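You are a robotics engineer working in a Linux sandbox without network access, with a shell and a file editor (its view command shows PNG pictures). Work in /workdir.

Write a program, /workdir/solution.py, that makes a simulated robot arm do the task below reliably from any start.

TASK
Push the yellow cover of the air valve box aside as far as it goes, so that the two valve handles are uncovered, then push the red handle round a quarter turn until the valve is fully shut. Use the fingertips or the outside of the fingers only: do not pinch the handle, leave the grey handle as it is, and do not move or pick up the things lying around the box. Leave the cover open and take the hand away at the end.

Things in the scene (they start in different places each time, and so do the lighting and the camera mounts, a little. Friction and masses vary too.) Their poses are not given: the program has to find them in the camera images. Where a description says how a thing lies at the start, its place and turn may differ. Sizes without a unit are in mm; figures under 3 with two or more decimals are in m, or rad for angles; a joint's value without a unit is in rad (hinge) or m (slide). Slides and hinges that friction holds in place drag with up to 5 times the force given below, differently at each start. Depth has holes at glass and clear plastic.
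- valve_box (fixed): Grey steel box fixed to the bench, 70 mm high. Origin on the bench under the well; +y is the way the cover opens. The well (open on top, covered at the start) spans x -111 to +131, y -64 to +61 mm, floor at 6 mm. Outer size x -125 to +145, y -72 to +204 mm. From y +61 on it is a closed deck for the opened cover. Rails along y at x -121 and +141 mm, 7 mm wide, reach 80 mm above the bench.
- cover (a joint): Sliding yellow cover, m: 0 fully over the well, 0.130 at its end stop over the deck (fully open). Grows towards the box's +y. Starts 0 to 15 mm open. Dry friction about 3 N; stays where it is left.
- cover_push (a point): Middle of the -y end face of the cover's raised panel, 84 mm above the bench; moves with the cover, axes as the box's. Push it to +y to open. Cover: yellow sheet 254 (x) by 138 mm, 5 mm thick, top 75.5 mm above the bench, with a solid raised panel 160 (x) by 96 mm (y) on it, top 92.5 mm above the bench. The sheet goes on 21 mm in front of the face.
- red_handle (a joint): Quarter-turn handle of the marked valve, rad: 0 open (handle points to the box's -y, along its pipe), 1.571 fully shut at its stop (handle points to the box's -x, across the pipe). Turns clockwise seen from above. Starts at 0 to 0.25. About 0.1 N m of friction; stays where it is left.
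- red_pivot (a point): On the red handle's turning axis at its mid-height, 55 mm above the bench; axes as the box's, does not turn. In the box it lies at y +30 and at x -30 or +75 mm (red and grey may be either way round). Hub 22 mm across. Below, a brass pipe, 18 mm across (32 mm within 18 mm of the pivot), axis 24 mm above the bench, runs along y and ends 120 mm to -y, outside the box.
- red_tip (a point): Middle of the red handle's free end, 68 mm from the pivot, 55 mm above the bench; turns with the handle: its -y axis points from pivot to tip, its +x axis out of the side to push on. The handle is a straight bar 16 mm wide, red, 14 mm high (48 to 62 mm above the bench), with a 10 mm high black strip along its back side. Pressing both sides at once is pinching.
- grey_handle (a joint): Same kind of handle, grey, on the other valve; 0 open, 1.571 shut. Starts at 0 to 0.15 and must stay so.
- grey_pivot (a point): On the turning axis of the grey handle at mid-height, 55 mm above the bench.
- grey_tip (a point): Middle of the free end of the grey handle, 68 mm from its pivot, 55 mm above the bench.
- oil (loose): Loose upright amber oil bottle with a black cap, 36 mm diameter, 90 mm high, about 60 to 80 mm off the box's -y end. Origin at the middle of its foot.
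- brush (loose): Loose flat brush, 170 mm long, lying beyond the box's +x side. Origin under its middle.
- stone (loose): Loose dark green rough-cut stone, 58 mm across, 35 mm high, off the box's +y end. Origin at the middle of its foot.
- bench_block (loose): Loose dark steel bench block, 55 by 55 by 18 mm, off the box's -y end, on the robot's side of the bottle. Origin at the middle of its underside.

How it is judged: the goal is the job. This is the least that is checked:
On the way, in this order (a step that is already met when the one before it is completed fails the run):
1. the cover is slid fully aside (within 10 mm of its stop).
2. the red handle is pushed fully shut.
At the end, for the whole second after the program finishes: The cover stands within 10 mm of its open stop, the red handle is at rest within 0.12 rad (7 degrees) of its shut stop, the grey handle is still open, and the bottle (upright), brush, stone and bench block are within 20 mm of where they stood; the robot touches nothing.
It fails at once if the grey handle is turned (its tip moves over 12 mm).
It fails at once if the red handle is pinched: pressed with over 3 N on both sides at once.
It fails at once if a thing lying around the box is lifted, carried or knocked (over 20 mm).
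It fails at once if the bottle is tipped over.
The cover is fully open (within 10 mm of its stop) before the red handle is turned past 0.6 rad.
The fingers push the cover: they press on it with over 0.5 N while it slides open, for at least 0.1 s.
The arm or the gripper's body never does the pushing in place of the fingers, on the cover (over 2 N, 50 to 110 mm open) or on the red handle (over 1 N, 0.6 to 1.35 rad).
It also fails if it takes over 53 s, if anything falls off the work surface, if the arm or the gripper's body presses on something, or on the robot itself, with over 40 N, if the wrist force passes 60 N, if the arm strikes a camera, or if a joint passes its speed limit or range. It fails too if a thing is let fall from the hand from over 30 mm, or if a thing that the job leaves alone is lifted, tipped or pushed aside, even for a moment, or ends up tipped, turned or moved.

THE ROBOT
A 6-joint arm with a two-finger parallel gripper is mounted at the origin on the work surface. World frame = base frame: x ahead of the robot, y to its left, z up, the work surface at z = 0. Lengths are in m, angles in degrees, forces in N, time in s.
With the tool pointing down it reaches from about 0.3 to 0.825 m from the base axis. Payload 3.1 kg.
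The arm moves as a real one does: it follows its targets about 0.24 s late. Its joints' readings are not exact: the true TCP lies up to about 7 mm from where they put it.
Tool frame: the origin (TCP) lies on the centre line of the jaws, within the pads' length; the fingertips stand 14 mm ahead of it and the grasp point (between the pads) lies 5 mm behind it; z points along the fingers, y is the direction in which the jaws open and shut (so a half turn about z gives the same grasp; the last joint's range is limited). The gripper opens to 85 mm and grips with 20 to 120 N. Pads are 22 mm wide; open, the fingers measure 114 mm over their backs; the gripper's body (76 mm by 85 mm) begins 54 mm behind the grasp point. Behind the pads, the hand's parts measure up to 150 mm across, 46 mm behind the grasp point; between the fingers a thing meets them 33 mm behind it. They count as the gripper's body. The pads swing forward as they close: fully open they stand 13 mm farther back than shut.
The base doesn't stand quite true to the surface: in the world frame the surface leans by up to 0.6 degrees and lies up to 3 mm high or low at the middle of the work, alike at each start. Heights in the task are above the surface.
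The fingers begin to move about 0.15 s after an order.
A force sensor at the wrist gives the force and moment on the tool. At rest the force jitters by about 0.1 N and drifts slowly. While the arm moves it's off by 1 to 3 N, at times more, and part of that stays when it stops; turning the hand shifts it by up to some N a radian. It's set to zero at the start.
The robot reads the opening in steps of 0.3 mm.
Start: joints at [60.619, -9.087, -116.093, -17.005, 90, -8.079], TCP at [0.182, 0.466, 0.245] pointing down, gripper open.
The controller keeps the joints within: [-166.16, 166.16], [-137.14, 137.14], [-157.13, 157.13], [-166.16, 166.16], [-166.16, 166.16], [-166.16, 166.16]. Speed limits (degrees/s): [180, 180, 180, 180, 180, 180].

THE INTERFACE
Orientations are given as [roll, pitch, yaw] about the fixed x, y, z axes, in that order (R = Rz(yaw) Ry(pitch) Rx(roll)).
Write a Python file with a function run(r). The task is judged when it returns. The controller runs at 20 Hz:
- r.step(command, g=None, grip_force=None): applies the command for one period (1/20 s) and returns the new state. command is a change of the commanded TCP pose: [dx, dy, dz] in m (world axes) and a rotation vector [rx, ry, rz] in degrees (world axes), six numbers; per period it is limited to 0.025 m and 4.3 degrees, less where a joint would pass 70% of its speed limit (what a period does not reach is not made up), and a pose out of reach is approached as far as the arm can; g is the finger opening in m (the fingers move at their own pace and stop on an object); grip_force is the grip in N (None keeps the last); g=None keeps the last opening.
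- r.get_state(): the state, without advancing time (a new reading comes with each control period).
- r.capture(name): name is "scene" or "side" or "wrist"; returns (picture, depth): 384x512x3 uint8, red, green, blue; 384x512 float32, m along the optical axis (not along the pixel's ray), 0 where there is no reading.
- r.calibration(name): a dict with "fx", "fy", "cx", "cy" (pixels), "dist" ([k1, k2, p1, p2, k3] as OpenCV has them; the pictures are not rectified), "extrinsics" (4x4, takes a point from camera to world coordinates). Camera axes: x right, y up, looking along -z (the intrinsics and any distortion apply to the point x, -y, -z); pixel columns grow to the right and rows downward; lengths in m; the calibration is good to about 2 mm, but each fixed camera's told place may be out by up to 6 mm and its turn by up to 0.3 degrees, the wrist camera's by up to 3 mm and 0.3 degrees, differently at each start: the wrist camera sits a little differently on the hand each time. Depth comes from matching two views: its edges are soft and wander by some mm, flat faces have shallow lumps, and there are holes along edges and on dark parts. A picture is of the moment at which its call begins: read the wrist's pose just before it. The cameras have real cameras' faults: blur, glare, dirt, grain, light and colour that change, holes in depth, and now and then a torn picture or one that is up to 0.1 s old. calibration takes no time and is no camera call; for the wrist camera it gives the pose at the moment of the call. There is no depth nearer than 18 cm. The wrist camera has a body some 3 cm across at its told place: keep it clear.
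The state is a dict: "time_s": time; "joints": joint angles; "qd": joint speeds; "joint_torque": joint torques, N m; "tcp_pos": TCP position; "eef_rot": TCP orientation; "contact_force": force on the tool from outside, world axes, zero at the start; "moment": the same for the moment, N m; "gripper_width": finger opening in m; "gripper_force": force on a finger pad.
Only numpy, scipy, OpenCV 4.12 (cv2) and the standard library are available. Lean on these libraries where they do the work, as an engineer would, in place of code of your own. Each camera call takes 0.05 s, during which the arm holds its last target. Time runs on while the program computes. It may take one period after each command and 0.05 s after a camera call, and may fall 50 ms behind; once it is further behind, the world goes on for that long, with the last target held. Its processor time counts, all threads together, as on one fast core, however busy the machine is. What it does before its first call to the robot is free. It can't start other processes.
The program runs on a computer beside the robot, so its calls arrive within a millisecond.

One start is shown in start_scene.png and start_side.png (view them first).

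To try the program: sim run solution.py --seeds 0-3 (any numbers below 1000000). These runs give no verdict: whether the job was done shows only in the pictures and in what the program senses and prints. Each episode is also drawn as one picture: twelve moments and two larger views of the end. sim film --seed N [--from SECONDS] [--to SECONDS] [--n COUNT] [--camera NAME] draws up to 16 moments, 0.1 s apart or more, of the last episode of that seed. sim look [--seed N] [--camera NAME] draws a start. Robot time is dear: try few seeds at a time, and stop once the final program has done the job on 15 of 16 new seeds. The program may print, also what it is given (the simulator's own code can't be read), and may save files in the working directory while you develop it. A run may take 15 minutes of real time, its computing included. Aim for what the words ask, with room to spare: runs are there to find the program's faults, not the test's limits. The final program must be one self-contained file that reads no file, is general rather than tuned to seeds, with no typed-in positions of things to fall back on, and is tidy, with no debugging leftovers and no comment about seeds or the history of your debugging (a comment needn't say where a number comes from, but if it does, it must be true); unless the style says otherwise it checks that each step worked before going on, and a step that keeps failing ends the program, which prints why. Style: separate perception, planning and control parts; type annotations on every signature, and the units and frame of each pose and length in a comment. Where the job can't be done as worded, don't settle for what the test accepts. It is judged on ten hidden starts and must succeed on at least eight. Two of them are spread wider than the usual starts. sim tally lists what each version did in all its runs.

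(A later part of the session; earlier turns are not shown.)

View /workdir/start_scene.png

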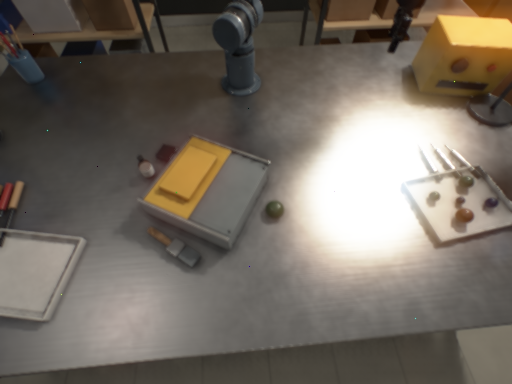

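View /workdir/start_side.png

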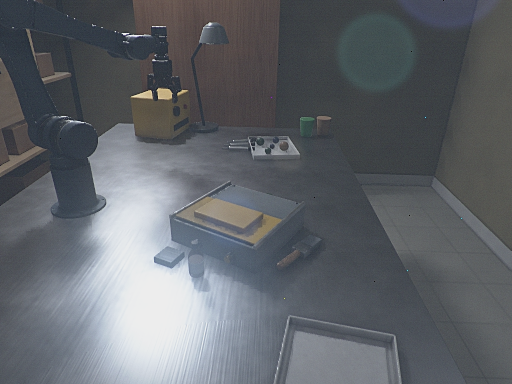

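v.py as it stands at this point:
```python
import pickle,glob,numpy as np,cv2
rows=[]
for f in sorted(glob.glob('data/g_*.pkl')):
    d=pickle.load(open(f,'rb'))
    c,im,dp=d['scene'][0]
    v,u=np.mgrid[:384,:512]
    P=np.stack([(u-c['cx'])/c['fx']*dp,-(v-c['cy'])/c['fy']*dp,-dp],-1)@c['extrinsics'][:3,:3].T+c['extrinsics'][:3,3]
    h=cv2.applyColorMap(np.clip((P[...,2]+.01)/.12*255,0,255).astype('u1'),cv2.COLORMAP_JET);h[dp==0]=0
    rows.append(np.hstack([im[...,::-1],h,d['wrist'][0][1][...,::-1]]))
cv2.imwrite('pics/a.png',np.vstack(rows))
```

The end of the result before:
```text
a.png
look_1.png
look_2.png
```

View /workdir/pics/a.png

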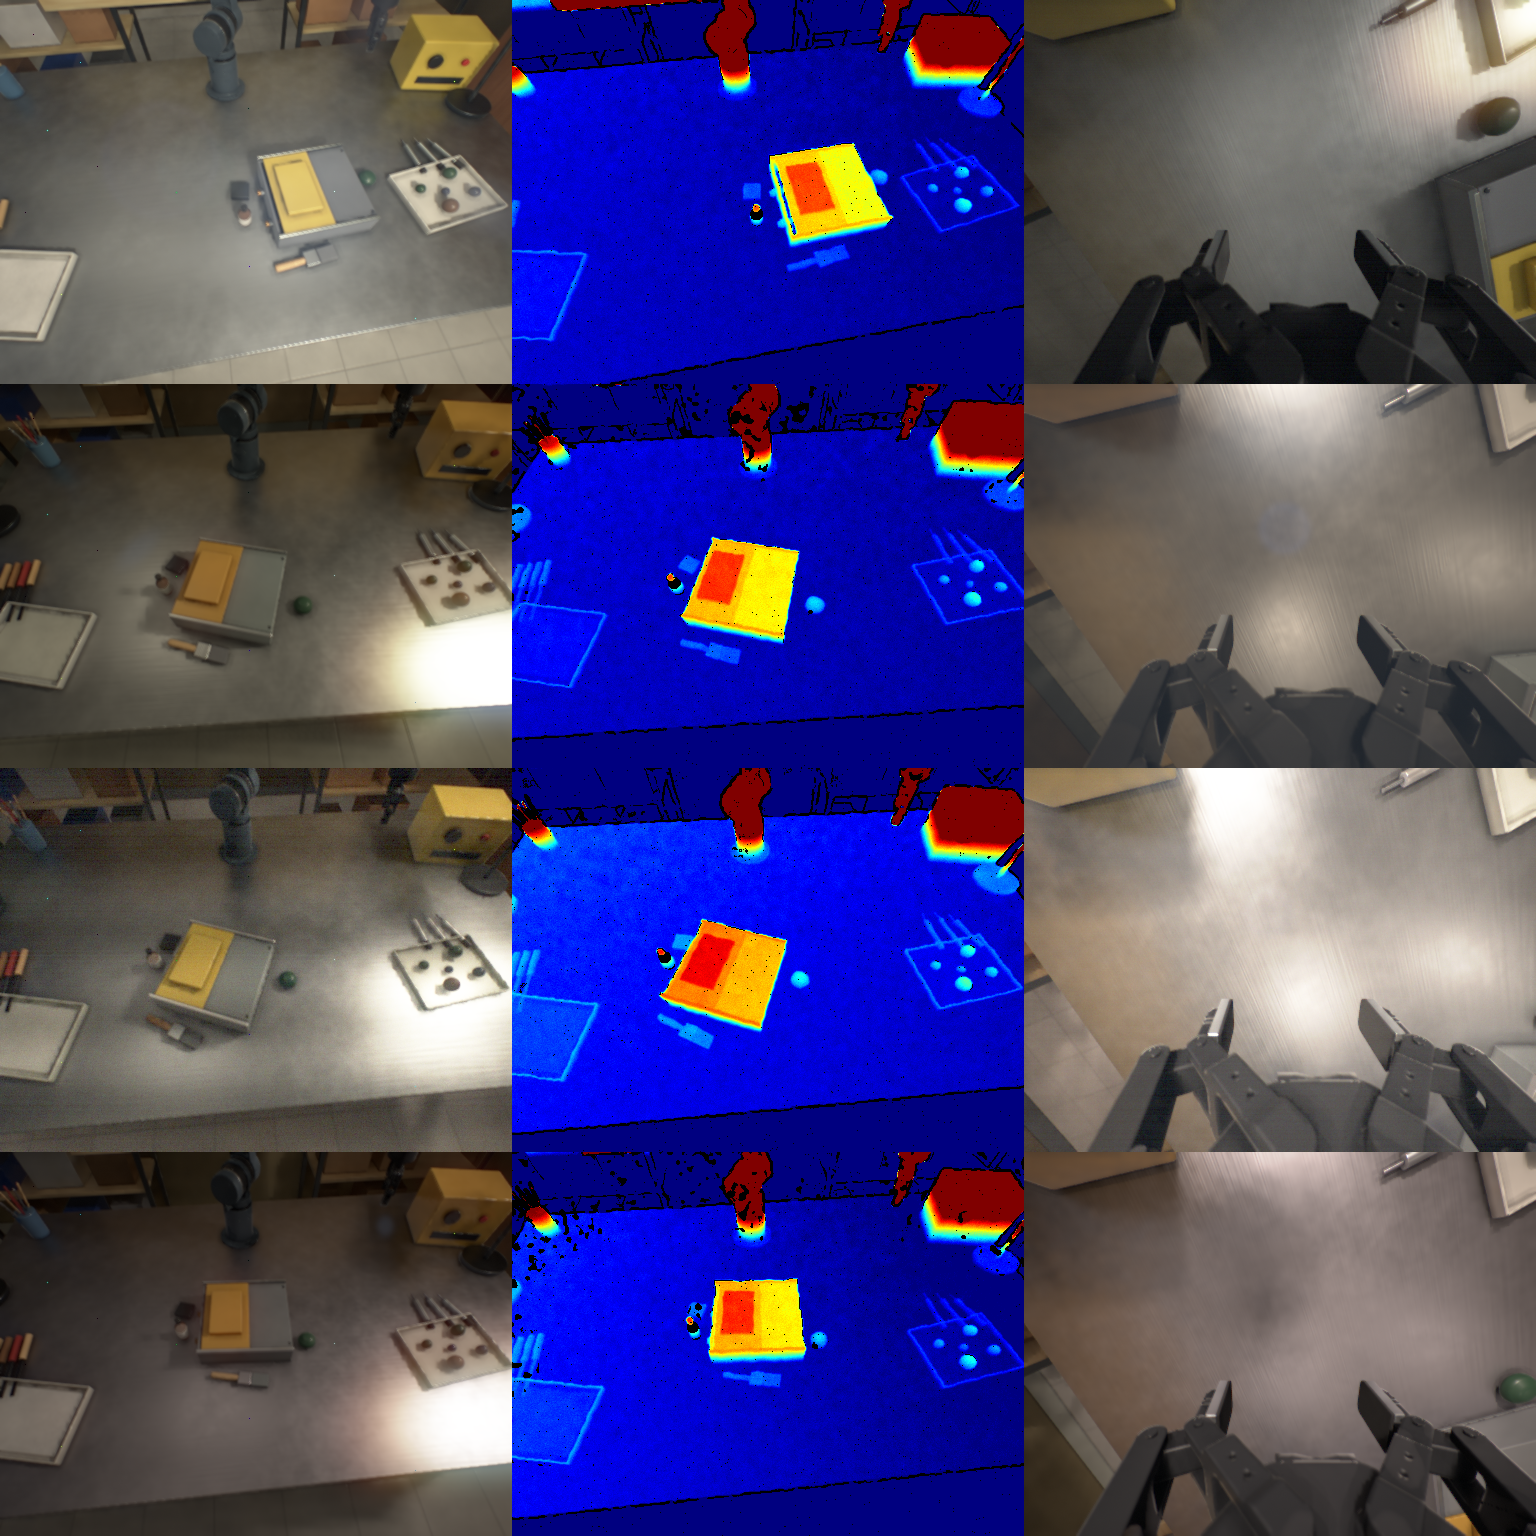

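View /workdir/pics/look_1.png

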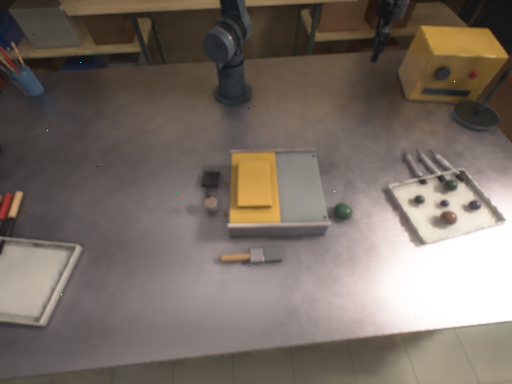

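```bash
cd /workdir; cat > perc.py <<'E'
import numpy as np, cv2
from scipy.optimize import least_squares
from scipy.spatial.transform import Rotation as Rot
def cloud(c,dp):
    v,u=np.mgrid[:384,:512]
    return np.stack([(u-c['cx'])/c['fx']*dp,-(v-c['cy'])/c['fy']*dp,-dp],-1)@c['extrinsics'][:3,:3].T+c['extrinsics'][:3,3]
def plane(P):
    P=P[(abs(P[:,2])<.03)&(np.hypot(P[:,0],P[:,1])<.9)][::7]
    A=np.c_[P[:,:2],np.ones(len(P))];k=np.array([0,0,np.median(P[:,2])])
    for t in(.012,.006,.004):
        m=abs(A@k-P[:,2])<t;k=np.linalg.lstsq(A[m],P[m,2],rcond=None)[0]
    return k
def rect(xy,size,cell):
    ij=np.round((xy+1)/cell).astype(int);n=int(2/cell);ij=ij[((ij>=0)&(ij<n)).all(1)]
    g=np.zeros((n,n),'u1');g[ij[:,1],ij[:,0]]=1
    g=cv2.morphologyEx(g,cv2.MORPH_CLOSE,np.ones((3,3)));g=cv2.morphologyEx(g,cv2.MORPH_OPEN,np.ones((3,3)))
    cs=cv2.findContours(g,cv2.RETR_EXTERNAL,cv2.CHAIN_APPROX_NONE)[0]
    rs=[cv2.minAreaRect((c*cell-1).astype('f4')) for c in cs]
    return min(rs,key=lambda r:abs(np.sort(r[1])-np.sort(size)).sum())
def coarse(c,dp):
    P=cloud(c,dp)[dp>0];k=plane(P);h=P[:,2]-P[:,:2]@k[:2]-k[2]
    b=rect(P[(h>.055)&(h<.105),:2],(.27,.276),.004);p=rect(P[(h>.085)&(h<.105),:2],(.16,.096),.004)
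    d=np.subtract(b[0],p[0]);y0=np.degrees(np.arctan2(d[1],d[0]))-90
    yaw=np.radians(b[2]+90*round((y0-b[2])/90));R=np.array([[np.cos(yaw),-np.sin(yaw)],[np.sin(yaw),np.cos(yaw)]])
    o=b[0]-R@[.01,.066]
    print(k,o,np.degrees(yaw),b[1],p[1],R.T@(p[0]-o))
    return o,yaw,R
E
python3 -c "
from perc import *
import pickle,glob
np.set_printoptions(precision=4,suppress=True)
for f in sorted(glob.glob('data/g_*.pkl')):
    d=pickle.load(open(f,'rb'))
    for c,im,dp in d['scene'][:2]: coarse(c,dp)
"
cat perc.py > grab2.py; cat >> grab2.py <<'E'
import pickle
def run(r):
    out={'log':[],'v':[]}
    c=r.calibration('scene');im,dp=r.capture('scene');o,yaw,R=coarse(c,dp)
    s=r.get_state();cp=s['tcp_pos'].copy();cr=Rot.from_euler('xyz',s['eef_rot'],degrees=True)
    Rt=Rot.from_euler('xyz',[np.pi,0,yaw])
    def step(d,w=np.zeros(3)):
        nonlocal cp
        cp=cp+d;s=r.step(np.r_[d,w],g=0,grip_force=60);out['log'].append((cp.copy(),s));return s
    def move(p,n,hold=14):
        nonlocal cr
        p=np.r_[o+R@p[:2],p[2]];d=p-cp;w=(Rt*cr.inv()).as_rotvec(degrees=True);cr=Rt
        for a in np.diff((1-np.cos(np.linspace(0,np.pi,n+1)))/2): step(d*a,w*a)
        for i in range(hold): s=step(np.zeros(3))
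        print(s['time_s'],(s['tcp_pos']-cp).round(4),s['eef_rot'].round(2),s['contact_force'].round(1),s['gripper_width'])
    def snap():
        for i in range(2): out['v'].append((r.calibration('wrist'),)+tuple(r.capture('wrist')))
    move(np.array([-.045,.05,.26]),50,30);snap()
    move(np.array([-.03,0,.16]),25);snap()
    move(np.array([0,0,.125]),20)
    f0=r.get_state()['contact_force']
    for i in range(70):
        s=step(np.array([0,0,-.0005]))
        if s['contact_force'][2]-f0[2]>4:break
    for i in range(12): s=step(np.zeros(3))
    move(np.array([0,0,.125]),10)
    out['box']=(o,yaw)
    pickle.dump(out,open('data/w_%d.pkl'%int(o[1]*1000),'wb'))
E
sim run grab2.py --seeds 0-1; ls data pics
```

```text
[-0.0009 -0.007  -0.0035] [0.564  0.1399] 3.270490169525147 (0.2867322862148285, 0.28479257225990295) (0.16579291224479675, 0.10047447681427002) [0.0141 0.0116]
[-0.0009 -0.007  -0.0035] [0.5647 0.1405] 2.862410545349121 (0.2830464541912079, 0.28504398465156555) (0.1626381129026413, 0.10162106901407242) [0.0149 0.0114]
[-0.0016 -0.0046 -0.0023] [ 0.5697 -0.1178] -14.470291137695314 (0.27848905324935913, 0.2853606641292572) (0.10023076087236404, 0.16516171395778656) [0.0109 0.0021]
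[-0.0016 -0.0046 -0.0023] [ 0.5701 -0.1191] -14.534454345703127 (0.28107762336730957, 0.2823683023452759) (0.10103708505630493, 0.1641852855682373) [0.0119 0.003 ]
[-0.0063 -0.0063  0.0071] [ 0.5454 -0.1465] -21.80139923095703 (0.2844852805137634, 0.2859708368778229) (0.10215386748313904, 0.16676925122737885) [0.0145 0.0098]
[-0.0063 -0.0063  0.007 ] [ 0.5467 -0.1487] -21.297348022460938 (0.2854500710964203, 0.2864607274532318) (0.10248754173517227, 0.16601058840751648) [0.0132 0.0117]
[-0.0005 -0.0117 -0.0019] [ 0.4544 -0.0764] -3.366455078125 (0.27904704213142395, 0.28374481201171875) (0.09631951153278351, 0.1654992550611496) [0.0125 0.0121]
[-0.0005 -0.0116 -0.0019] [ 0.4542 -0.0746] -3.2704925537109375 (0.2807990610599518, 0.2833092212677002) (0.09741470217704773, 0.16373959183692932) [0.0123 0.0102]
seed 0: ran (14.25 s)
  peaks (forces smoothed over 0.04 s; joint_speed as a share of its limit): {'wrist_N': 39.77, 'joint_speed': 0.31}
  printed:
    [-0.00622406 -0.00625238  0.00700423] [ 0.5453537  -0.14978595] -21.250526428222656 (0.28830012679100037, 0.28685033321380615) (0.1038452610373497, 0.162615567445755) [0.01442055 0.01315098]
    4.05 [0.0023 0.0032 0.0082] [179.77  -1.15 -21.27] [ 3.1 -4.5 -0.6] 0.0
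    6.1 [0.0024 0.0033 0.0084] [179.78  -1.16 -21.27] [ 3.2 -4.3 -0.4] 0.0
    7.9 [0.0022 0.0028 0.0083] [179.78  -1.15 -21.27] [ 3.2 -4.3 -0.5] 0.0
    12.95 [0.0023 0.0034 0.008 ] [179.78  -1.13 -21.26] [ 3.2 -4.6 -0.5] 0.0
seed 1: ran (14.5 s)
  peaks (forces smoothed over 0.04 s; joint_speed as a share of its limit): {'wrist_N': 30.45, 'joint_speed': 0.17}
  printed:
    [-0.00086372 -0.00704477 -0.00350645] [0.56486796 0.13980048] 3.576333522796631 (0.2866905927658081, 0.285193532705307) (0.1653933972120285, 0.10047447681427002) [0.01387242 0.01175608]
    4.05 [0.0023 0.0032 0.0082] [179.77  -1.15   3.55] [-2.9 -0.1 -0.7] 0.0
    6.1 [0.0024 0.0033 0.0084] [179.78  -1.16   3.56] [-2.8 -0.2 -0.4] 0.0
    7.9 [0.0023 0.0032 0.0083] [179.77  -1.15   3.55] [-2.8 -0.3 -0.5] 0.0
    13.2 [0.0022 0.0033 0.008 ] [179.78  -1.13   3.55] [-2.7 -0.3 -0.6] 0.0
seed 0 drawn, picture: /workdir/pics/film_6_0.png
seed 1 drawn, picture: /workdir/pics/film_6_1.png
2 run
data:
g_1799188315812.pkl
g_1799188315848.pkl
g_1799188316091.pkl
g_1799188316112.pkl
w_-149.pkl
w_139.pkl

pics:
a.png
film_6_0.png
film_6_1.png
look_1.png
look_2.png
```

```bash
cd /workdir; python3 -c "
from perc import *
import pickle,glob
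np.set_printoptions(precision=4,suppress=True)
rows=[]
for f in sorted(glob.glob('data/w_*.pkl')):
    d=pickle.load(open(f,'rb'))
    for cp,s in d['log'][:6]+d['log'][44:66:2]+d['log'][-46:-14]: print(round(s['time_s'],2),cp,s['tcp_pos'],s['contact_force'].round(1))
    for c,im,dp in d['v'][::2]:
        P=cloud(c,dp);k=plane(P[dp>0]);print(k)
        H=P[...,2]-P[...,:2]@k[:2]-k[2]
        print('panel z',np.median(P[...,2][(H>.086)&(H<.1)&(dp>0)]),np.median(H[(H>.086)&(H<.1)&(dp>0)]))
        h=cv2.applyColorMap(np.clip((H-.05)/.05*255,0,255).astype('u1'),cv2.COLORMAP_JET);h[dp==0]=0
        rows.append(np.hstack([im[...,::-1],h]))
cv2.imwrite('pics/a.png',np.vstack(rows))
"
```

View /workdir/pics/a.png

```text
0.1 [0.1796 0.4621 0.2371] [0.1794 0.4629 0.2379] [-0.1  0.   0.8]
0.15 [0.1806 0.4604 0.2372] [0.1792 0.4626 0.2371] [ 0.1 -0.  -1.7]
0.2 [0.1823 0.4577 0.2373] [0.1794 0.4629 0.2377] [-0.3  0.5  0.2]
0.25 [0.1847 0.454  0.2374] [0.1793 0.4627 0.2375] [-0.   0.2 -1.1]
0.3 [0.1877 0.4492 0.2376] [0.1798 0.4625 0.2382] [-0.4  0.4 -1.2]
0.35 [0.1913 0.4433 0.2379] [0.181  0.462  0.2408] [0.1 1.9 0.7]
2.3 [ 0.5132 -0.0734  0.2594] [ 0.4876 -0.0344  0.2635] [ 3.4 -2.9  0.7]
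2.4 [ 0.5185 -0.082   0.2598] [ 0.4981 -0.0523  0.2642] [ 3.4 -4.8 -1.5]
2.5 [ 0.5212 -0.0863  0.26  ] [ 0.5065 -0.0664  0.2647] [ 2.6 -4.9 -1.2]
2.6 [ 0.5215 -0.0869  0.26  ] [ 0.5138 -0.0759  0.2663] [ 3.  -5.5 -0.6]
2.7 [ 0.5215 -0.0869  0.26  ] [ 0.5185 -0.0807  0.2671] [ 3.1 -4.3 -1.1]
2.8 [ 0.5215 -0.0869  0.26  ] [ 0.5211 -0.0825  0.2675] [ 3.5 -4.5 -1. ]
2.9 [ 0.5215 -0.0869  0.26  ] [ 0.5225 -0.0831  0.2678] [ 3.3 -4.8 -0.4]
3.0 [ 0.5215 -0.0869  0.26  ] [ 0.5231 -0.0833  0.2679] [ 3.  -4.8 -0.4]
3.1 [ 0.5215 -0.0869  0.26  ] [ 0.5235 -0.0834  0.2681] [ 3.3 -4.2 -0.5]
3.2 [ 0.5215 -0.0869  0.26  ] [ 0.5237 -0.0835  0.2681] [ 3.1 -4.6 -0.6]
3.3 [ 0.5215 -0.0869  0.26  ] [ 0.5238 -0.0835  0.2682] [ 3.2 -4.5 -0.6]
10.7 [ 0.5454 -0.1498  0.097 ] [ 0.5477 -0.1464  0.1076] [ 3.6 -4.7 -0. ]
10.75 [ 0.5454 -0.1498  0.0965] [ 0.5477 -0.1464  0.1071] [ 3.1 -4.8 -0. ]
10.8 [ 0.5454 -0.1498  0.096 ] [ 0.5477 -0.1465  0.1066] [ 2.8 -4.9 -0.2]
10.85 [ 0.5454 -0.1498  0.0955] [ 0.5477 -0.1464  0.1061] [ 2.9 -4.8 -0.5]
10.9 [ 0.5454 -0.1498  0.095 ] [ 0.5477 -0.1465  0.1056] [ 3.4 -4.7 -0.3]
10.95 [ 0.5454 -0.1498  0.0945] [ 0.5477 -0.1464  0.1051] [ 3.4 -4.7 -0.4]
11.0 [ 0.5454 -0.1498  0.094 ] [ 0.5477 -0.1464  0.1046] [ 3.3 -4.6 -0.6]
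11.05 [ 0.5454 -0.1498  0.0935] [ 0.5477 -0.1464  0.1041] [ 3.6 -4.4 -0.4]
11.1 [ 0.5454 -0.1498  0.093 ] [ 0.5478 -0.1465  0.1039] [ 0.4 -3.9  2.4]
11.15 [ 0.5454 -0.1498  0.0925] [ 0.5479 -0.1465  0.1038] [-5.1 -1.7  7.8]
11.2 [ 0.5454 -0.1498  0.0925] [ 0.548  -0.1465  0.1037] [-10.5   0.2  13.8]
11.25 [ 0.5454 -0.1498  0.0925] [ 0.548  -0.1465  0.1037] [-14.9   1.4  18.6]
11.3 [ 0.5454 -0.1498  0.0925] [ 0.548  -0.1465  0.1037] [-18.3   2.2  21.8]
11.35 [ 0.5454 -0.1498  0.0925] [ 0.548  -0.1465  0.1036] [-20.5   2.7  23.6]
11.4 [ 0.5454 -0.1498  0.0925] [ 0.5481 -0.1466  0.1036] [-21.9   3.2  25. ]
11.45 [ 0.5454 -0.1498  0.0925] [ 0.5481 -0.1466  0.1036] [-22.9   3.5  25.8]
11.5 [ 0.5454 -0.1498  0.0925] [ 0.5481 -0.1465  0.1036] [-23.5   3.7  26.3]
11.55 [ 0.5454 -0.1498  0.0925] [ 0.5481 -0.1466  0.1036] [-23.9   3.9  26.9]
11.6 [ 0.5454 -0.1498  0.0925] [ 0.5481 -0.1465  0.1036] [-24.3   3.9  27.1]
11.65 [ 0.5454 -0.1498  0.0925] [ 0.5481 -0.1466  0.1036] [-24.4   4.   27.4]
11.7 [ 0.5454 -0.1498  0.0925] [ 0.5481 -0.1466  0.1036] [-24.5   3.9  27.3]
11.75 [ 0.5454 -0.1498  0.0925] [ 0.5481 -0.1465  0.1036] [-24.6   3.9  27.5]
11.8 [ 0.5454 -0.1498  0.0933] [ 0.5481 -0.1465  0.1036] [-24.6   4.   27.6]
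11.85 [ 0.5454 -0.1498  0.0956] [ 0.5481 -0.1465  0.1036] [-24.7   4.   27.6]
11.9 [ 0.5454 -0.1498  0.0992] [ 0.5481 -0.1465  0.1036] [-24.6   4.   27.5]
11.95 [ 0.5454 -0.1498  0.1037] [ 0.5481 -0.1465  0.1036] [-24.6   4.   27.4]
12.0 [ 0.5454 -0.1498  0.1088] [ 0.548  -0.1465  0.1037] [-16.7   1.   20.4]
12.05 [ 0.5454 -0.1498  0.1138] [ 0.5477 -0.1464  0.1039] [ 5.8 -5.3  3.3]
12.1 [ 0.5454 -0.1498  0.1183] [ 0.5461 -0.1458  0.1039] [ 3.9 -5.1 -0. ]
12.15 [ 0.5454 -0.1498  0.1219] [ 0.5445 -0.145   0.1046] [ 3.4 -4.4 -2.2]
12.2 [ 0.5454 -0.1498  0.1242] [ 0.5444 -0.1452  0.1083] [ 3.  -5.5 -0.5]
12.25 [ 0.5454 -0.1498  0.125 ] [ 0.5455 -0.1455  0.1139] [ 3.4 -3.3 -0.5]
[-0.0094 -0.007   0.0037]
panel z 0.0915197677109954 0.09217920128230964
[-0.0095 -0.0064  0.0038]
panel z 0.09149915950948376 0.09218130208195685
0.1 [0.1796 0.4623 0.2371] [0.1794 0.4629 0.2379] [0.1 0.2 0.7]
0.15 [0.1806 0.4615 0.2372] [0.1792 0.4626 0.2371] [-0.2  0.2 -1.5]
0.2 [0.1823 0.4602 0.2373] [0.1794 0.4629 0.2377] [0.2 0.1 0.2]
0.25 [0.1846 0.4583 0.2374] [0.1793 0.4628 0.2374] [ 0.5  0.1 -1.2]
0.3 [0.1875 0.4559 0.2376] [0.1796 0.4626 0.2373] [-0.1  0.2 -1. ]
0.35 [0.1911 0.4529 0.2379] [0.1805 0.4623 0.2383] [-0.3 -0.  -0.5]
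2.3 [0.5086 0.1936 0.2594] [0.487  0.2107 0.2648] [-1.2  0.1 -0.4]
2.4 [0.5138 0.1893 0.2598] [0.498  0.2037 0.2662] [-1.8 -1.4  0.7]
2.5 [0.5165 0.1872 0.26  ] [0.5064 0.198  0.2669] [-1.8  0.2 -0.5]
2.6 [0.5168 0.1869 0.26  ] [0.5123 0.1943 0.2674] [-2.8  0.2 -0.3]
2.7 [0.5168 0.1869 0.26  ] [0.5158 0.1921 0.2677] [-2.5 -0.8 -0.2]
2.8 [0.5168 0.1869 0.26  ] [0.5176 0.1911 0.2679] [-2.8 -0.3 -0.2]
2.9 [0.5168 0.1869 0.26  ] [0.5184 0.1906 0.2681] [-2.9 -0.1 -0.7]
3.0 [0.5168 0.1869 0.26  ] [0.5188 0.1904 0.2682] [-3.1 -0.2 -0.6]
3.1 [0.5168 0.1869 0.26  ] [0.519  0.1903 0.2682] [-2.9 -0.2 -0.6]
3.2 [0.5168 0.1869 0.26  ] [0.5191 0.1902 0.2682] [-2.7 -0.1 -0.7]
3.3 [0.5168 0.1869 0.26  ] [0.5191 0.1902 0.2682] [-2.9 -0.2 -0.6]
10.95 [0.5649 0.1398 0.0945] [0.5672 0.143  0.1051] [-2.4  0.  -0.2]
11.0 [0.5649 0.1398 0.094 ] [0.5672 0.143  0.1045] [-2.6 -0.5 -0.4]
11.05 [0.5649 0.1398 0.0935] [0.5672 0.143  0.1041] [-2.9 -0.2 -0.3]
11.1 [0.5649 0.1398 0.093 ] [0.5672 0.143  0.1035] [-2.7 -0.2 -0.4]
11.15 [0.5649 0.1398 0.0925] [0.5672 0.143  0.103 ] [-2.5 -0.2 -0.8]
11.2 [0.5649 0.1398 0.092 ] [0.5672 0.143  0.1026] [-2.7 -0.1 -0.4]
11.25 [0.5649 0.1398 0.0915] [0.5672 0.143  0.1021] [-2.5 -0.2 -0.4]
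11.3 [0.5649 0.1398 0.091 ] [0.5672 0.143  0.1016] [-2.9 -0.1 -0.5]
11.35 [0.5649 0.1398 0.0905] [0.5672 0.1432 0.1011] [-2.5  0.1 -0.6]
11.4 [0.5649 0.1398 0.09  ] [0.5673 0.1432 0.1009] [-5.1 -0.7  2. ]
11.45 [0.5649 0.1398 0.09  ] [0.5674 0.1432 0.1008] [-10.3  -1.5   6.9]
11.5 [0.5649 0.1398 0.09  ] [0.5674 0.1432 0.1007] [-14.8  -2.   11.9]
11.55 [0.5649 0.1398 0.09  ] [0.5675 0.1432 0.1007] [-17.6  -4.3  15.4]
11.6 [0.5649 0.1398 0.09  ] [0.5675 0.1432 0.1007] [-20.3  -4.1  17.4]
11.65 [0.5649 0.1398 0.09  ] [0.5675 0.1432 0.1007] [-21.8  -4.3  18.8]
11.7 [0.5649 0.1398 0.09  ] [0.5675 0.1432 0.1007] [-22.6  -4.7  19.4]
11.75 [0.5649 0.1398 0.09  ] [0.5675 0.1433 0.1006] [-23.   -4.9  20. ]
11.8 [0.5649 0.1398 0.09  ] [0.5675 0.1432 0.1006] [-23.6  -4.8  20.4]
11.85 [0.5649 0.1398 0.09  ] [0.5675 0.1432 0.1006] [-24.   -4.8  20.8]
11.9 [0.5649 0.1398 0.09  ] [0.5675 0.1433 0.1006] [-24.1  -4.9  20.8]
11.95 [0.5649 0.1398 0.09  ] [0.5675 0.1432 0.1006] [-24.1  -5.   20.9]
12.0 [0.5649 0.1398 0.09  ] [0.5675 0.1432 0.1006] [-24.2  -5.1  20.9]
12.05 [0.5649 0.1398 0.0909] [0.5675 0.1432 0.1006] [-24.3  -5.   21. ]
12.1 [0.5649 0.1398 0.0933] [0.5675 0.1432 0.1006] [-24.2  -4.9  20.9]
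12.15 [0.5649 0.1398 0.0972] [0.5675 0.1432 0.1006] [-24.3  -5.   20.9]
12.2 [0.5649 0.1398 0.1021] [0.5675 0.1432 0.1006] [-24.3  -4.9  20.9]
12.25 [0.5649 0.1398 0.1075] [0.5674 0.1432 0.1007] [-16.5  -3.4  14.9]
12.3 [0.5649 0.1398 0.1129] [0.5669 0.1431 0.1009] [0.8 0.4 2.2]
12.35 [0.5649 0.1398 0.1178] [0.5651 0.1426 0.101 ] [-1.6 -0.8 -1. ]
12.4 [0.5649 0.1398 0.1217] [0.5634 0.1426 0.1022] [-2.9 -0.6 -1.5]
12.45 [0.5649 0.1398 0.1241] [0.5638 0.1425 0.1069] [-2.5 -0.1 -0.8]
12.5 [0.5649 0.1398 0.125 ] [0.5651 0.1426 0.1131] [-3.5 -0.3  1.1]
[-0.0088 -0.0131  0.0029]
panel z 0.08780002565666264 0.09199895112861362
[-0.0102 -0.0134  0.0035]
panel z 0.08773648701606576 0.09231792244809328
```

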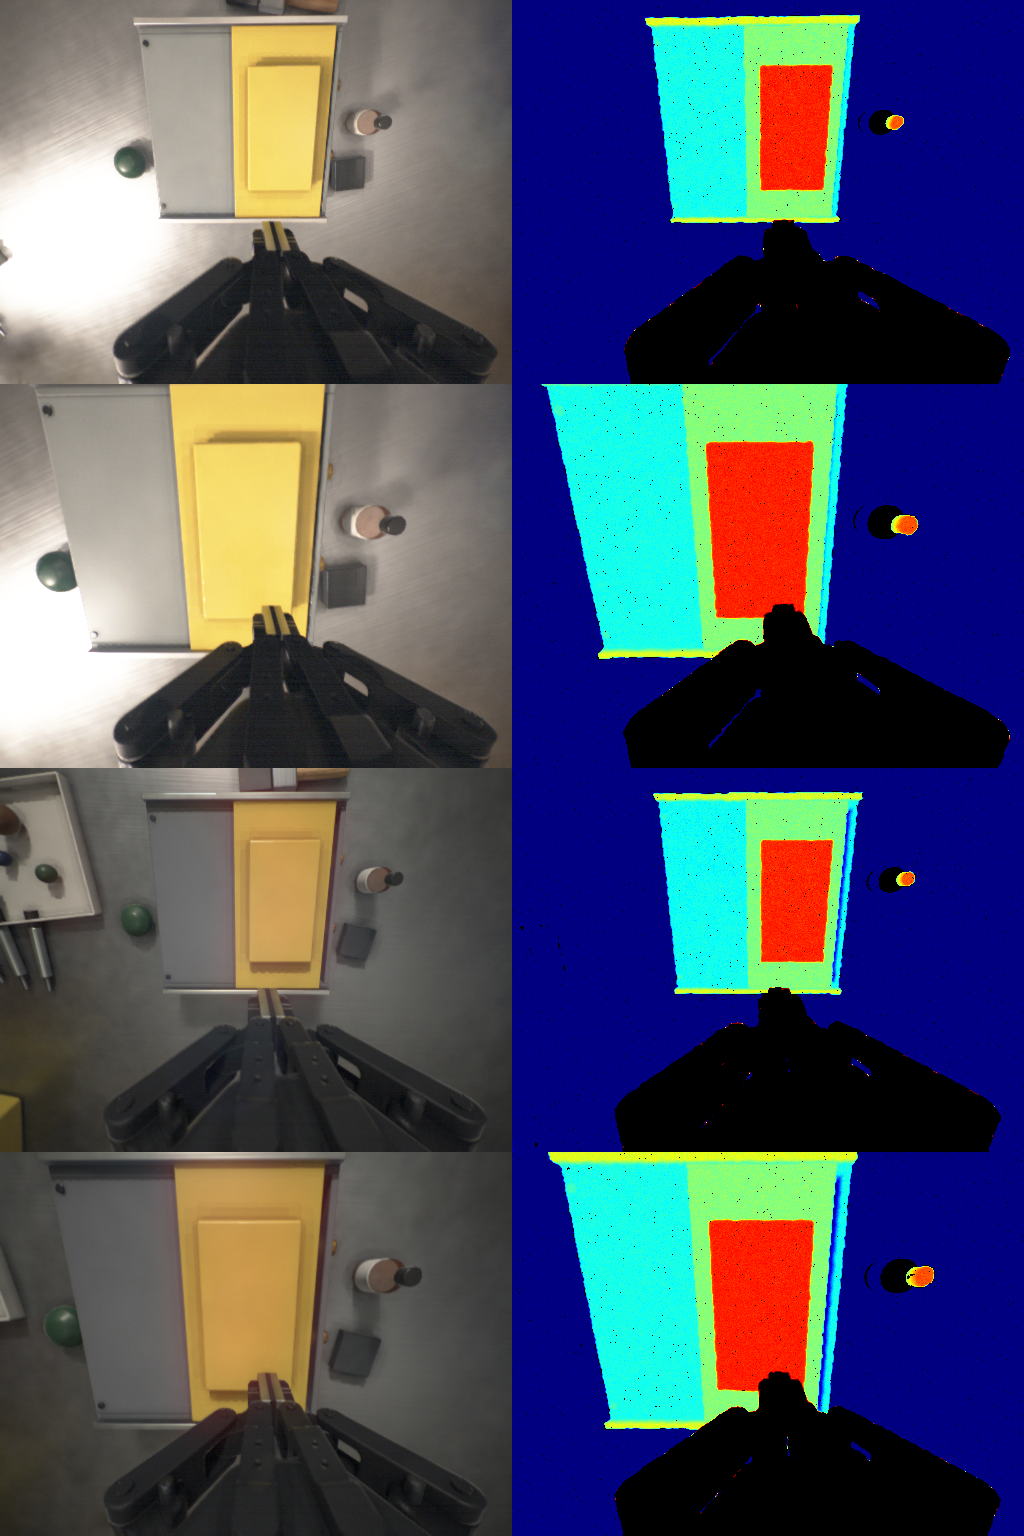

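```bash
cd /workdir; cat > solution.py <<'E'
"""Slide the valve box's cover open, then push the red valve handle shut.

The shut fingers serve as one blunt pusher, so nothing is ever gripped. Each push ends on
a stop felt with the wrist sensor and is then checked with the wrist camera.

Units are m, rad, N and s unless a comment says otherwise. Frames:
  world: the robot's base frame, z up.
  box:   origin on the bench under the well, +y the way the cover opens, z off the bench.
  tool:  origin at the TCP, z along the fingers, y the way the jaws move.
"""
from dataclasses import dataclass
from typing import Any, Callable

import cv2
import numpy as np
from scipy.optimize import least_squares
from scipy.spatial.transform import Rotation

Array = np.ndarray

# Box and cover: m, box frame.
BOX_SIZE = np.array([0.270, 0.276])
BOX_CENTRE = np.array([0.010, 0.066])
WELL_MIN = np.array([-0.111, -0.064])
WELL_MAX = np.array([0.131, 0.061])
PANEL_SIZE = np.array([0.160, 0.096])
PANEL_SHUT_CENTRE = (WELL_MIN + WELL_MAX) / 2
COVER_TRAVEL = 0.130

# Handles: m, box frame; the angle in rad, clockwise from the box's -y.
PIVOTS = np.array([[-0.030, 0.030], [0.075, 0.030]])
HANDLE_HALF_WIDTH = 0.008
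HANDLE_TOP = 0.062
HANDLE_SHUT = np.pi / 2

# Shut fingers: m, tool frame.
TIP_AHEAD = 0.014
TIP_HALF_SIZE = np.array([0.011, 0.008])


class StepFailed(Exception):
    """A step of the job could not be done; the message says why."""


@dataclass(frozen=True)
class Box:
    """Pose of the box frame in the world frame."""
    origin: Array  # m, world
    axes: Array  # 3x3; the columns are the box's axes in the world

    def to_world(self, points: Array) -> Array:
        return points @ self.axes.T + self.origin

    def to_box(self, points: Array) -> Array:
        return (points - self.origin) @ self.axes


@dataclass(frozen=True)
class Handle:
    pivot: Array  # xy, m, box frame
    angle: float  # rad, 0 when open
    redness: float  # about 0 for grey, towards 1 for red


# ---------------------------------------------------------------------------- perception

# Height bands that pick out top faces: m above the bench.
BOX_BAND = (0.055, 0.105)
PANEL_BAND = (0.085, 0.105)
HANDLE_BAND = (0.053, 0.068)
HANDLE_SPAN = (0.022, 0.066)  # m from the pivot: the plain bar, clear of the hub
WORK_RADIUS = 1.0  # m from the base axis
SCENE_CELL = 0.004  # m: plan-view cell for the scene camera
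WRIST_CELL = 0.002  # m: plan-view cell for the wrist camera
SIZE_TOLERANCE = 0.025  # m: how far a seen side may be from its known length
MIN_HANDLE_POINTS = 40
MIN_REDNESS_GAP = 0.06


@dataclass(frozen=True)
class Cloud:
    """What a camera sees of the work area."""
    points: Array  # Nx3, m, world
    colours: Array  # Nx3, RGB
    bench: Array  # (a, b, c) of the bench plane z = a x + b y + c, m, world

    def band(self, heights: tuple[float, float]) -> Array:
        """Mask of the points between two heights (m above the bench)."""
        height = self.points[:, 2] - self.points[:, :2] @ self.bench[:2] - self.bench[2]
        return (height > heights[0]) & (height < heights[1])


def turn_2d(angle: float) -> Array:
    """Matrix of an anticlockwise turn (rad) in the plane."""
    return np.array([[np.cos(angle), -np.sin(angle)], [np.sin(angle), np.cos(angle)]])


def capture_cloud(r: Any, camera: str) -> Cloud:
    """Cloud from a camera at rest; the median of three frames rejects a torn one."""
    cal = r.calibration(camera)
    pictures, depths = zip(*(r.capture(camera) for _ in range(3)))
    picture, depth = np.median(pictures, axis=0), np.median(depths, axis=0)
    rows, cols = np.nonzero(depth > 0)
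    if rows.size == 0:
        raise StepFailed(f"the {camera} camera gives no depth")
    matrix = np.array([[cal["fx"], 0, cal["cx"]], [0, cal["fy"], cal["cy"]], [0, 0, 1]])
    pixels = np.column_stack([cols, rows]).astype(float)[:, None]
    rays = cv2.undistortPoints(pixels, matrix, np.asarray(cal["dist"], float))[:, 0]
    local = np.column_stack([rays[:, 0], -rays[:, 1], -np.ones(len(rays))])
    pose = np.asarray(cal["extrinsics"])
    points = (local * depth[rows, cols, None]) @ pose[:3, :3].T + pose[:3, 3]
    near = np.hypot(points[:, 0], points[:, 1]) < WORK_RADIUS
    return Cloud(points[near], picture[rows[near], cols[near]], fit_bench(points[near]))


def fit_bench(points: Array) -> Array:
    """Plane (a, b, c), z = a x + b y + c, of the bench among the points (m, world)."""
    sample = points[::7]
    design = np.column_stack([sample[:, :2], np.ones(len(sample))])
    plane = np.zeros(3)
    for tolerance in (0.025, 0.010, 0.005, 0.003):  # m
        close = np.abs(design @ plane - sample[:, 2]) < tolerance
        if close.sum() < 200:
            raise StepFailed("the bench is not seen")
        plane = np.linalg.lstsq(design[close], sample[close, 2], rcond=None)[0]
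    return plane


def plan_outlines(xy: Array, cell: float) -> list[Array]:
    """Outlines (Nx2, m, world) of the patches that points (m, world) cover, seen from above."""
    count = int(2 * WORK_RADIUS / cell) + 2
    grid = np.zeros((count, count), np.uint8)
    cells = np.round((xy + WORK_RADIUS) / cell).astype(int)
    grid[cells[:, 1], cells[:, 0]] = 1
    grid = cv2.morphologyEx(grid, cv2.MORPH_CLOSE, np.ones((3, 3), np.uint8))
    contours, _ = cv2.findContours(grid, cv2.RETR_EXTERNAL, cv2.CHAIN_APPROX_NONE)
    return [(contour[:, 0] * cell - WORK_RADIUS).astype(np.float32) for contour in contours]


def find_rectangle(xy: Array, size: Array, cell: float, name: str) -> tuple[Array, float]:
    """Centre (m, world) and turn (rad, up to quarter turns) of the patch of a size (m)."""
    def misfit(outline: Array) -> float:
        sides = np.abs(np.sort(cv2.minAreaRect(outline)[1]) - np.sort(size)).max()
        return max(sides, abs(np.sqrt(cv2.contourArea(outline)) - np.sqrt(size.prod())))

    best = min(plan_outlines(xy, cell), key=misfit, default=None)
    if best is None or misfit(best) > SIZE_TOLERANCE:
        raise StepFailed(f"the {name} is not seen")

    def edge_distances(guess: Array) -> Array:
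        local = (best - guess[:2]) @ turn_2d(guess[2])
        return (np.abs(local) - guess[3:] / 2).max(axis=1)

    centre, sides, degrees = cv2.minAreaRect(best)
    fit = least_squares(edge_distances, [*centre, np.radians(degrees), *sides],
                        loss="soft_l1", f_scale=cell / 2).x
    return fit[:2], float(fit[2])


def find_panel(cloud: Cloud, cell: float) -> Array:
    """Middle (xyz, m, world) of the top of the cover's raised panel."""
    points = cloud.points[cloud.band(PANEL_BAND)]
    centre, _ = find_rectangle(points[:, :2], PANEL_SIZE, cell, "cover's panel")
    on_panel = np.linalg.norm(points[:, :2] - centre, axis=1) < PANEL_SIZE.min() / 2
    return np.append(centre, np.median(points[on_panel, 2]))


def find_box(cloud: Cloud, cell: float) -> Box:
    """The box's pose from its outline; the unopened cover's panel marks the -y half."""
    points = cloud.points[cloud.band(BOX_BAND)]
    centre, yaw = find_rectangle(points[:, :2], BOX_SIZE, cell, "valve box")
    panel = find_panel(cloud, cell)
    y_way = centre - panel[:2]
    rough_yaw = np.arctan2(-y_way[0], y_way[1])
    yaw += np.round((rough_yaw - yaw) / (np.pi / 2)) * np.pi / 2

    z_axis = np.append(-cloud.bench[:2], 1.0)
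    y_axis = np.cross(z_axis, [np.cos(yaw), np.sin(yaw), 0.0])
    axes = np.column_stack([np.cross(y_axis, z_axis), y_axis, z_axis])
    axes /= np.linalg.norm(axes, axis=0)
    height = np.mean(BOX_BAND)
    top = np.append(centre, cloud.bench @ np.append(centre, 1.0) + height)
    return Box(top - axes @ np.append(BOX_CENTRE, height), axes)


def measure_opening(cloud: Cloud, box: Box) -> float:
    """How far the cover stands open (m along the box's +y), from a wrist cloud."""
    return float(box.to_box(find_panel(cloud, WRIST_CELL))[1] - PANEL_SHUT_CENTRE[1])


def measure_handle(cloud: Cloud, box: Box, pivot: Array) -> Handle:
    """Angle and colour of the handle on a pivot (xy, m, box frame), from a wrist cloud."""
    band = cloud.band(HANDLE_BAND)
    xy, colours = box.to_box(cloud.points[band])[:, :2], cloud.colours[band]
    radii = np.linalg.norm(xy - pivot, axis=1)
    angles = np.arctan2(pivot[0] - xy[:, 0], pivot[1] - xy[:, 1])
    spread = np.arcsin(HANDLE_HALF_WIDTH / HANDLE_SPAN[0]) + 0.2  # rad beyond either stop
    on_bar = ((radii > HANDLE_SPAN[0]) & (radii < HANDLE_SPAN[1])
              & (angles > -spread) & (angles < HANDLE_SHUT + spread))
    if on_bar.sum() < MIN_HANDLE_POINTS:
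        raise StepFailed("a valve handle is not seen")
    red, green, blue = np.median(colours[on_bar], axis=0)
    redness = (red - green) / (red + green + blue + 1.0)
    return Handle(pivot, float(np.median(angles[on_bar])), float(redness))


def find_handles(cloud: Cloud, box: Box) -> tuple[Handle, Handle]:
    """The red handle and the grey one."""
    grey, red = sorted((measure_handle(cloud, box, pivot) for pivot in PIVOTS),
                       key=lambda handle: handle.redness)
    if red.redness - grey.redness < MIN_REDNESS_GAP:
        raise StepFailed("the red handle cannot be told from the grey one")
    return red, grey


# ------------------------------------------------------------------------------ planning

# Places and heights of the fingertips: m, box frame.
VIEW_POINT = np.array([-0.045, 0.050, 0.280])  # the wrist camera sees the whole box
HOVER_HEIGHT = 0.115  # above the panel and the bottle
COVER_PUSH_HEIGHT = 0.082  # between the sheet and the panel's top
HANDLE_PUSH_HEIGHT = 0.047  # level with the handle's underside, above the pipe

PUSH_RADIUS = 0.052  # m along the handle from its pivot
STAND_OFF = 0.012  # m between the fingers and the part while they come down
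STOP_ZONE = 0.007  # m of path before the expected stop, taken at a creep
OVERTRAVEL = 0.014  # m of path past the expected stop, in which it must be felt


@dataclass(frozen=True)
class Push:
    """A level fingertip path that drives a part against its stop."""
    point: Callable[[float], Array]  # m of path from first touch -> xyz, m, box frame
    length: float  # m of path from first touch to the expected stop

    def direction(self, travel: float) -> Array:
        """Unit tangent (box frame) after some travel (m) along the path."""
        chord = self.point(travel + 0.001) - self.point(travel - 0.001)
        return chord / np.linalg.norm(chord)


def hand_rotation(box: Box) -> Rotation:
    """Tool orientation (world) for the whole job: fingers down, tool x along the box's x."""
    return Rotation.from_matrix(box.axes @ np.diag([1.0, -1.0, -1.0]))


def above(point: Array) -> Array:
    """The point at hover height over a point (m, box frame)."""
    return np.append(point[:2], HOVER_HEIGHT)


def plan_cover_push(opening: float) -> Push:
    """Straight push on the middle of the panel's -y face, from an opening (m)."""
    touch_y = PANEL_SHUT_CENTRE[1] + opening - PANEL_SIZE[1] / 2 - TIP_HALF_SIZE[1]

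    def point(travel: float) -> Array:
        return np.array([PANEL_SHUT_CENTRE[0], touch_y + travel, COVER_PUSH_HEIGHT])

    return Push(point, COVER_TRAVEL - opening)


def plan_handle_push(handle: Handle) -> Push:
    """Arc that keeps the fingers' (-x, +y) edge on one spot of the handle's side."""
    spot = np.array([HANDLE_HALF_WIDTH, -PUSH_RADIUS])  # m from the open handle's pivot, box axes
    edge_to_centre = TIP_HALF_SIZE * [1.0, -1.0]  # m, box axes

    def point(travel: float) -> Array:
        edge = handle.pivot + turn_2d(-handle.angle - travel / PUSH_RADIUS) @ spot
        return np.append(edge + edge_to_centre, HANDLE_PUSH_HEIGHT)

    return Push(point, (HANDLE_SHUT - handle.angle) * PUSH_RADIUS)


# ------------------------------------------------------------------------------- control

PERIOD = 0.05  # s
TRAVEL_SPEED = 0.22  # m/s, mean, in free space
TURN_SPEED = 0.8  # rad/s, mean
LIFT_SPEED = 0.10  # m/s, mean
DESCENT_SPEED = 0.035  # m/s
PUSH_SPEED = 0.040  # m/s
TOUCH_SPEED = 0.015  # m/s, until the part is under way
CREEP_SPEED = 0.006  # m/s, into a stop
PUSH_ACCELERATION = 0.08  # m/s^2
BACK_OFF = 0.008  # m, away from the part before lifting
BUMP_FORCE = 7.0  # N: something is under the descending fingers
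STOP_FORCE = 7.0  # N over the part's drag: it is on its stop
JAM_FORCE = 30.0  # N: a push is given up


class Arm:
    """Moves the shut fingertips and keeps track of their commanded pose."""

    def __init__(self, r: Any) -> None:
        self.r = r
        self.state = r.get_state()
        self.tip, self.rotation = self.measured_pose()  # commanded; m, world

    def measured_pose(self) -> tuple[Array, Rotation]:
        """Fingertip position (m, world) and tool orientation (world) as the joints read."""
        rotation = Rotation.from_euler("xyz", self.state["eef_rot"], degrees=True)
        return self.state["tcp_pos"] + rotation.apply([0.0, 0.0, TIP_AHEAD]), rotation

    def step(self, tip: Array, rotation: Rotation | None = None) -> Array:
        """Command a fingertip pose (m, world) for a period; gives the wrist force (N, world)."""
        rotation = self.rotation if rotation is None else rotation
        reach = [0.0, 0.0, TIP_AHEAD]
        shift = tip - rotation.apply(reach) - self.tip + self.rotation.apply(reach)
        turn = (rotation * self.rotation.inv()).as_rotvec(degrees=True)
        self.state = self.r.step(np.append(shift, turn), g=0.0, grip_force=60.0)
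        self.tip, self.rotation = tip, rotation
        return np.array(self.state["contact_force"])

    def hold(self, seconds: float) -> Array:
        """Stand still; gives the mean wrist force (N, world) of the last few periods."""
        forces = [self.step(self.tip) for _ in range(round(seconds / PERIOD))]
        return np.mean(forces[-3:], axis=0)

    def move(self, tip: Array, speed: float, rotation: Rotation | None = None) -> None:
        """Smooth straight move to a fingertip pose (m, world) at a mean speed (m/s)."""
        start, start_rotation = self.tip, self.rotation
        turn = np.zeros(3) if rotation is None else (rotation * start_rotation.inv()).as_rotvec()
        seconds = max(np.linalg.norm(tip - start) / speed, np.linalg.norm(turn) / TURN_SPEED, 0.2)
        for phase in np.linspace(0.0, np.pi, int(seconds / PERIOD) + 2)[1:]:
            share = (1.0 - np.cos(phase)) / 2
            self.step(start + share * (tip - start),
                      Rotation.from_rotvec(share * turn) * start_rotation)

    def settle(self) -> None:
        """Come to rest in free space and take the pose reached as the commanded one."""
        self.hold(0.8)
        self.tip, self.rotation = self.measured_pose()

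    def descend(self, tip: Array) -> bool:
        """Lower the fingertips to a point (m, world); False if they meet something."""
        start, rest_force = self.tip, self.hold(0.5)
        count = int(np.linalg.norm(tip - start) / (DESCENT_SPEED * PERIOD)) + 2
        for waypoint in np.linspace(start, tip, count)[1:]:
            if (self.step(waypoint) - rest_force)[2] > BUMP_FORCE:
                self.step(self.measured_pose()[0] + [0.0, 0.0, BACK_OFF])
                return False
        return True


def push_speed(travel: float, length: float) -> float:
    """Speed (m/s) after some travel (m) of a push of some length (m): slow at both ends."""
    speeding_up = TOUCH_SPEED**2 + 2 * PUSH_ACCELERATION * max(travel - STOP_ZONE, 0.0)
    slowing = CREEP_SPEED**2 + 2 * PUSH_ACCELERATION * max(length - STOP_ZONE - travel, 0.0)
    return float(min(np.sqrt(speeding_up), np.sqrt(slowing), PUSH_SPEED))


def drive_to_stop(arm: Arm, box: Box, push: Push) -> bool:
    """Follow a push, then back off the part; True if the stop was felt where expected."""
    rest_force = arm.hold(0.4)
    drags: list[float] = []  # N along the path while the part moves freely
    travel, on_stop = -STAND_OFF, False
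    while travel < push.length + OVERTRAVEL and not on_stop:
        travel += push_speed(travel, push.length) * PERIOD
        force = arm.step(box.to_world(push.point(travel))) - rest_force
        resistance = -force @ box.axes @ push.direction(travel)
        jammed = np.linalg.norm(force) > JAM_FORCE
        if travel > push.length - STOP_ZONE:
            on_stop = jammed or (bool(drags) and resistance > np.median(drags[-20:]) + STOP_FORCE)
        elif jammed:
            break
        elif travel > STAND_OFF:
            drags.append(resistance)
    arm.move(arm.tip - BACK_OFF * box.axes @ push.direction(travel), LIFT_SPEED)
    arm.hold(0.2)
    return bool(on_stop)


def perform_push(arm: Arm, box: Box, push: Push) -> bool:
    """Come down beside a part, push it and lift clear; True if its stop was felt."""
    start = push.point(-STAND_OFF)
    arm.move(box.to_world(above(start)), TRAVEL_SPEED, hand_rotation(box))
    on_stop = arm.descend(box.to_world(start)) and drive_to_stop(arm, box, push)
    arm.move(box.to_world(above(box.to_box(arm.tip))), LIFT_SPEED)
    return on_stop


def go_to_view(arm: Arm, box: Box) -> None:
    """Take the hand up to the view point, clear of everything, and let it come to rest."""
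    arm.move(box.to_world(VIEW_POINT), TRAVEL_SPEED, hand_rotation(box))
    arm.settle()


# ------------------------------------------------------------------------------- the job

TRIES = 3
LATEST_PUSH = 39.0  # s: a push begun later might overrun the time allowed
COVER_TOLERANCE = 0.005  # m short of the stop, as seen
HANDLE_TOLERANCE = 0.08  # rad short of the stop, as seen
GREY_TOLERANCE = 0.08  # rad of change, as seen


def look(r: Any, camera: str, read: Callable[[Cloud], Any]) -> Any:
    """Read something off a camera's cloud, with fresh pictures if that fails."""
    for _ in range(TRIES - 1):
        try:
            return read(capture_cloud(r, camera))
        except StepFailed as failure:
            print(f"Looking again: {failure}.")
    return read(capture_cloud(r, camera))


def check_time(arm: Arm, part: str) -> None:
    """Refuse to begin a push that there is no time for."""
    if arm.state["time_s"] > LATEST_PUSH:
        raise StepFailed(f"no time is left to push the {part} to its stop")


def locate_box(arm: Arm) -> Box:
    """Find the box with the scene camera, then exactly with the wrist camera."""
    rough = look(arm.r, "scene", lambda cloud: find_box(cloud, SCENE_CELL))
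    go_to_view(arm, rough)
    return look(arm.r, "wrist", lambda cloud: find_box(cloud, WRIST_CELL))


def open_cover(arm: Arm, box: Box) -> None:
    """Push the cover until its stop is felt and it is seen to stand there."""
    opening = look(arm.r, "wrist", lambda cloud: measure_opening(cloud, box))
    for _ in range(TRIES):
        check_time(arm, "cover")
        on_stop = perform_push(arm, box, plan_cover_push(opening))
        go_to_view(arm, box)
        opening = look(arm.r, "wrist", lambda cloud: measure_opening(cloud, box))
        print(f"Cover {opening * 1000:.1f} mm open; stop felt: {on_stop}.")
        if on_stop and opening > COVER_TRAVEL - COVER_TOLERANCE:
            return
    raise StepFailed("the cover does not reach its stop")


def shut_valve(arm: Arm, box: Box) -> None:
    """Push the red handle until its stop is felt and it is seen to stand there."""
    red, grey_before = look(arm.r, "wrist", lambda cloud: find_handles(cloud, box))
    for _ in range(TRIES):
        check_time(arm, "red handle")
        on_stop = perform_push(arm, box, plan_handle_push(red))
        go_to_view(arm, box)
        red, grey = look(arm.r, "wrist", lambda cloud: find_handles(cloud, box))
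        grey_change = grey.angle - grey_before.angle
        print(f"Red handle at {red.angle:.3f} rad; stop felt: {on_stop}; "
              f"grey handle changed by {grey_change:+.3f} rad.")
        if abs(grey_change) > GREY_TOLERANCE:
            raise StepFailed("the grey handle has moved")
        if on_stop and red.angle > HANDLE_SHUT - HANDLE_TOLERANCE:
            return
    raise StepFailed("the red handle does not reach its stop")


def run(r: Any) -> None:
    """Do the job; each step leaves the hand high above the box."""
    arm = Arm(r)
    try:
        box = locate_box(arm)
        open_cover(arm, box)
        shut_valve(arm, box)
    except StepFailed as failure:
        print(f"Stopped: {failure}.")
    else:
        print("Done: the cover is open and the red valve is shut.")
E
cat > mkdev.sh <<'E'
cat solution.py > dev.py; cat >> dev.py <<'F'

_run=run
class Proxy:
    def __init__(s,r): s.r=r;s.log=[];s.caps=[]
    def step(s,c,**k):
        st=s.r.step(c,**k);s.log.append((np.array(c),st));return st
    def get_state(s): return s.r.get_state()
    def calibration(s,n): return s.r.calibration(n)
    def capture(s,n):
        c=s.r.calibration(n);o=s.r.capture(n);s.caps.append((n,c,o[0],o[1]));return o
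_d=drive_to_stop
def drive_to_stop(arm,box,push):
    i=len(arm.r.log);o=_d(arm,box,push)
    L=arm.r.log[i:];F=np.array([s['contact_force'] for c,s in L]);F=(F-F[5:8].mean(0))@box.axes
    T=np.array([box.to_box(s['tcp_pos']) for c,s in L])
    n=np.linalg.norm(F,axis=1);k=n.argmax()
    print('  push len %.1f drag %.1f peak %.1f %s past-expected %.1f mm t=%.1f'%(push.length*1e3,np.median(n),n.max(),F[k].round(1),1e3*(T[k]-push.point(push.length))@push.direction(push.length),L[-1][1]['time_s']),'start',push.point(0).round(3))
    arm.r.pushes.append((T,F,[s['gripper_width'] for c,s in L]));arm.r.box=(box.origin,box.axes);return o
def run(r):
    import pickle,time
    p=Proxy(r);p.pushes=[];p.box=None
    try: _run(p)
    finally:
        name='data/r_%d.pkl'%int(time.time()*1e3)
        if p.box: print(name,p.box[0].round(3),np.degrees(np.arctan2(p.box[1][1,0],p.box[1][0,0])).round(1))
        pickle.dump(dict(log=p.log,caps=p.caps,pushes=p.pushes,box=p.box),open(name,'wb'))
F
E
sh mkdev.sh
cat > off.py <<'E'
import pickle,glob,time,numpy as np
from solution import *
class Fake:
    def __init__(s,L): s.L=L;s.i=-1
    def calibration(s,n): return s.L[0][0]
    def capture(s,n): s.i+=1;return s.L[s.i%len(s.L)][1:]
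def show(L,cell):
    t=time.process_time();c=capture_cloud(Fake(L),'x');b=find_box(c,cell)
    print(b.origin.round(4),np.degrees(np.arctan2(b.axes[1,0],b.axes[0,0])).round(2),b.to_box(find_panel(c,cell)).round(4),round(time.process_time()-t,2))
if __name__=='__main__':
  for f in sorted(glob.glob('data/g_*')):
    d=pickle.load(open(f,'rb'));show(d['scene'],SCENE_CELL)
    try: show(d['side'],.006)
    except StepFailed as e: print('side',e)
  for f in sorted(glob.glob('data/w_*')): show(pickle.load(open(f,'rb'))['v'][:2],WRIST_CELL)
E
python3 off.py
```

```text
[ 0.5653  0.1385 -0.005 ] 3.09 [0.0143 0.0122 0.0922] 0.15
side the valve box is not seen
[ 0.5686 -0.119  -0.0027] -15.14 [0.0129 0.003  0.0923] 0.22
side the valve box is not seen
[ 0.5479 -0.1492  0.0045] -21.48 [0.013  0.0112 0.0924] 0.22
side the valve box is not seen
[ 0.4542 -0.0768 -0.0013] -3.51 [0.0134 0.0113 0.0923] 0.22
side the valve box is not seen
[ 5.506e-01 -1.443e-01 -5.000e-04] -21.04 [0.0096 0.0089 0.0922] 0.24
[ 0.5617  0.1395 -0.0039] 3.58 [0.0095 0.0132 0.0921] 0.22
```

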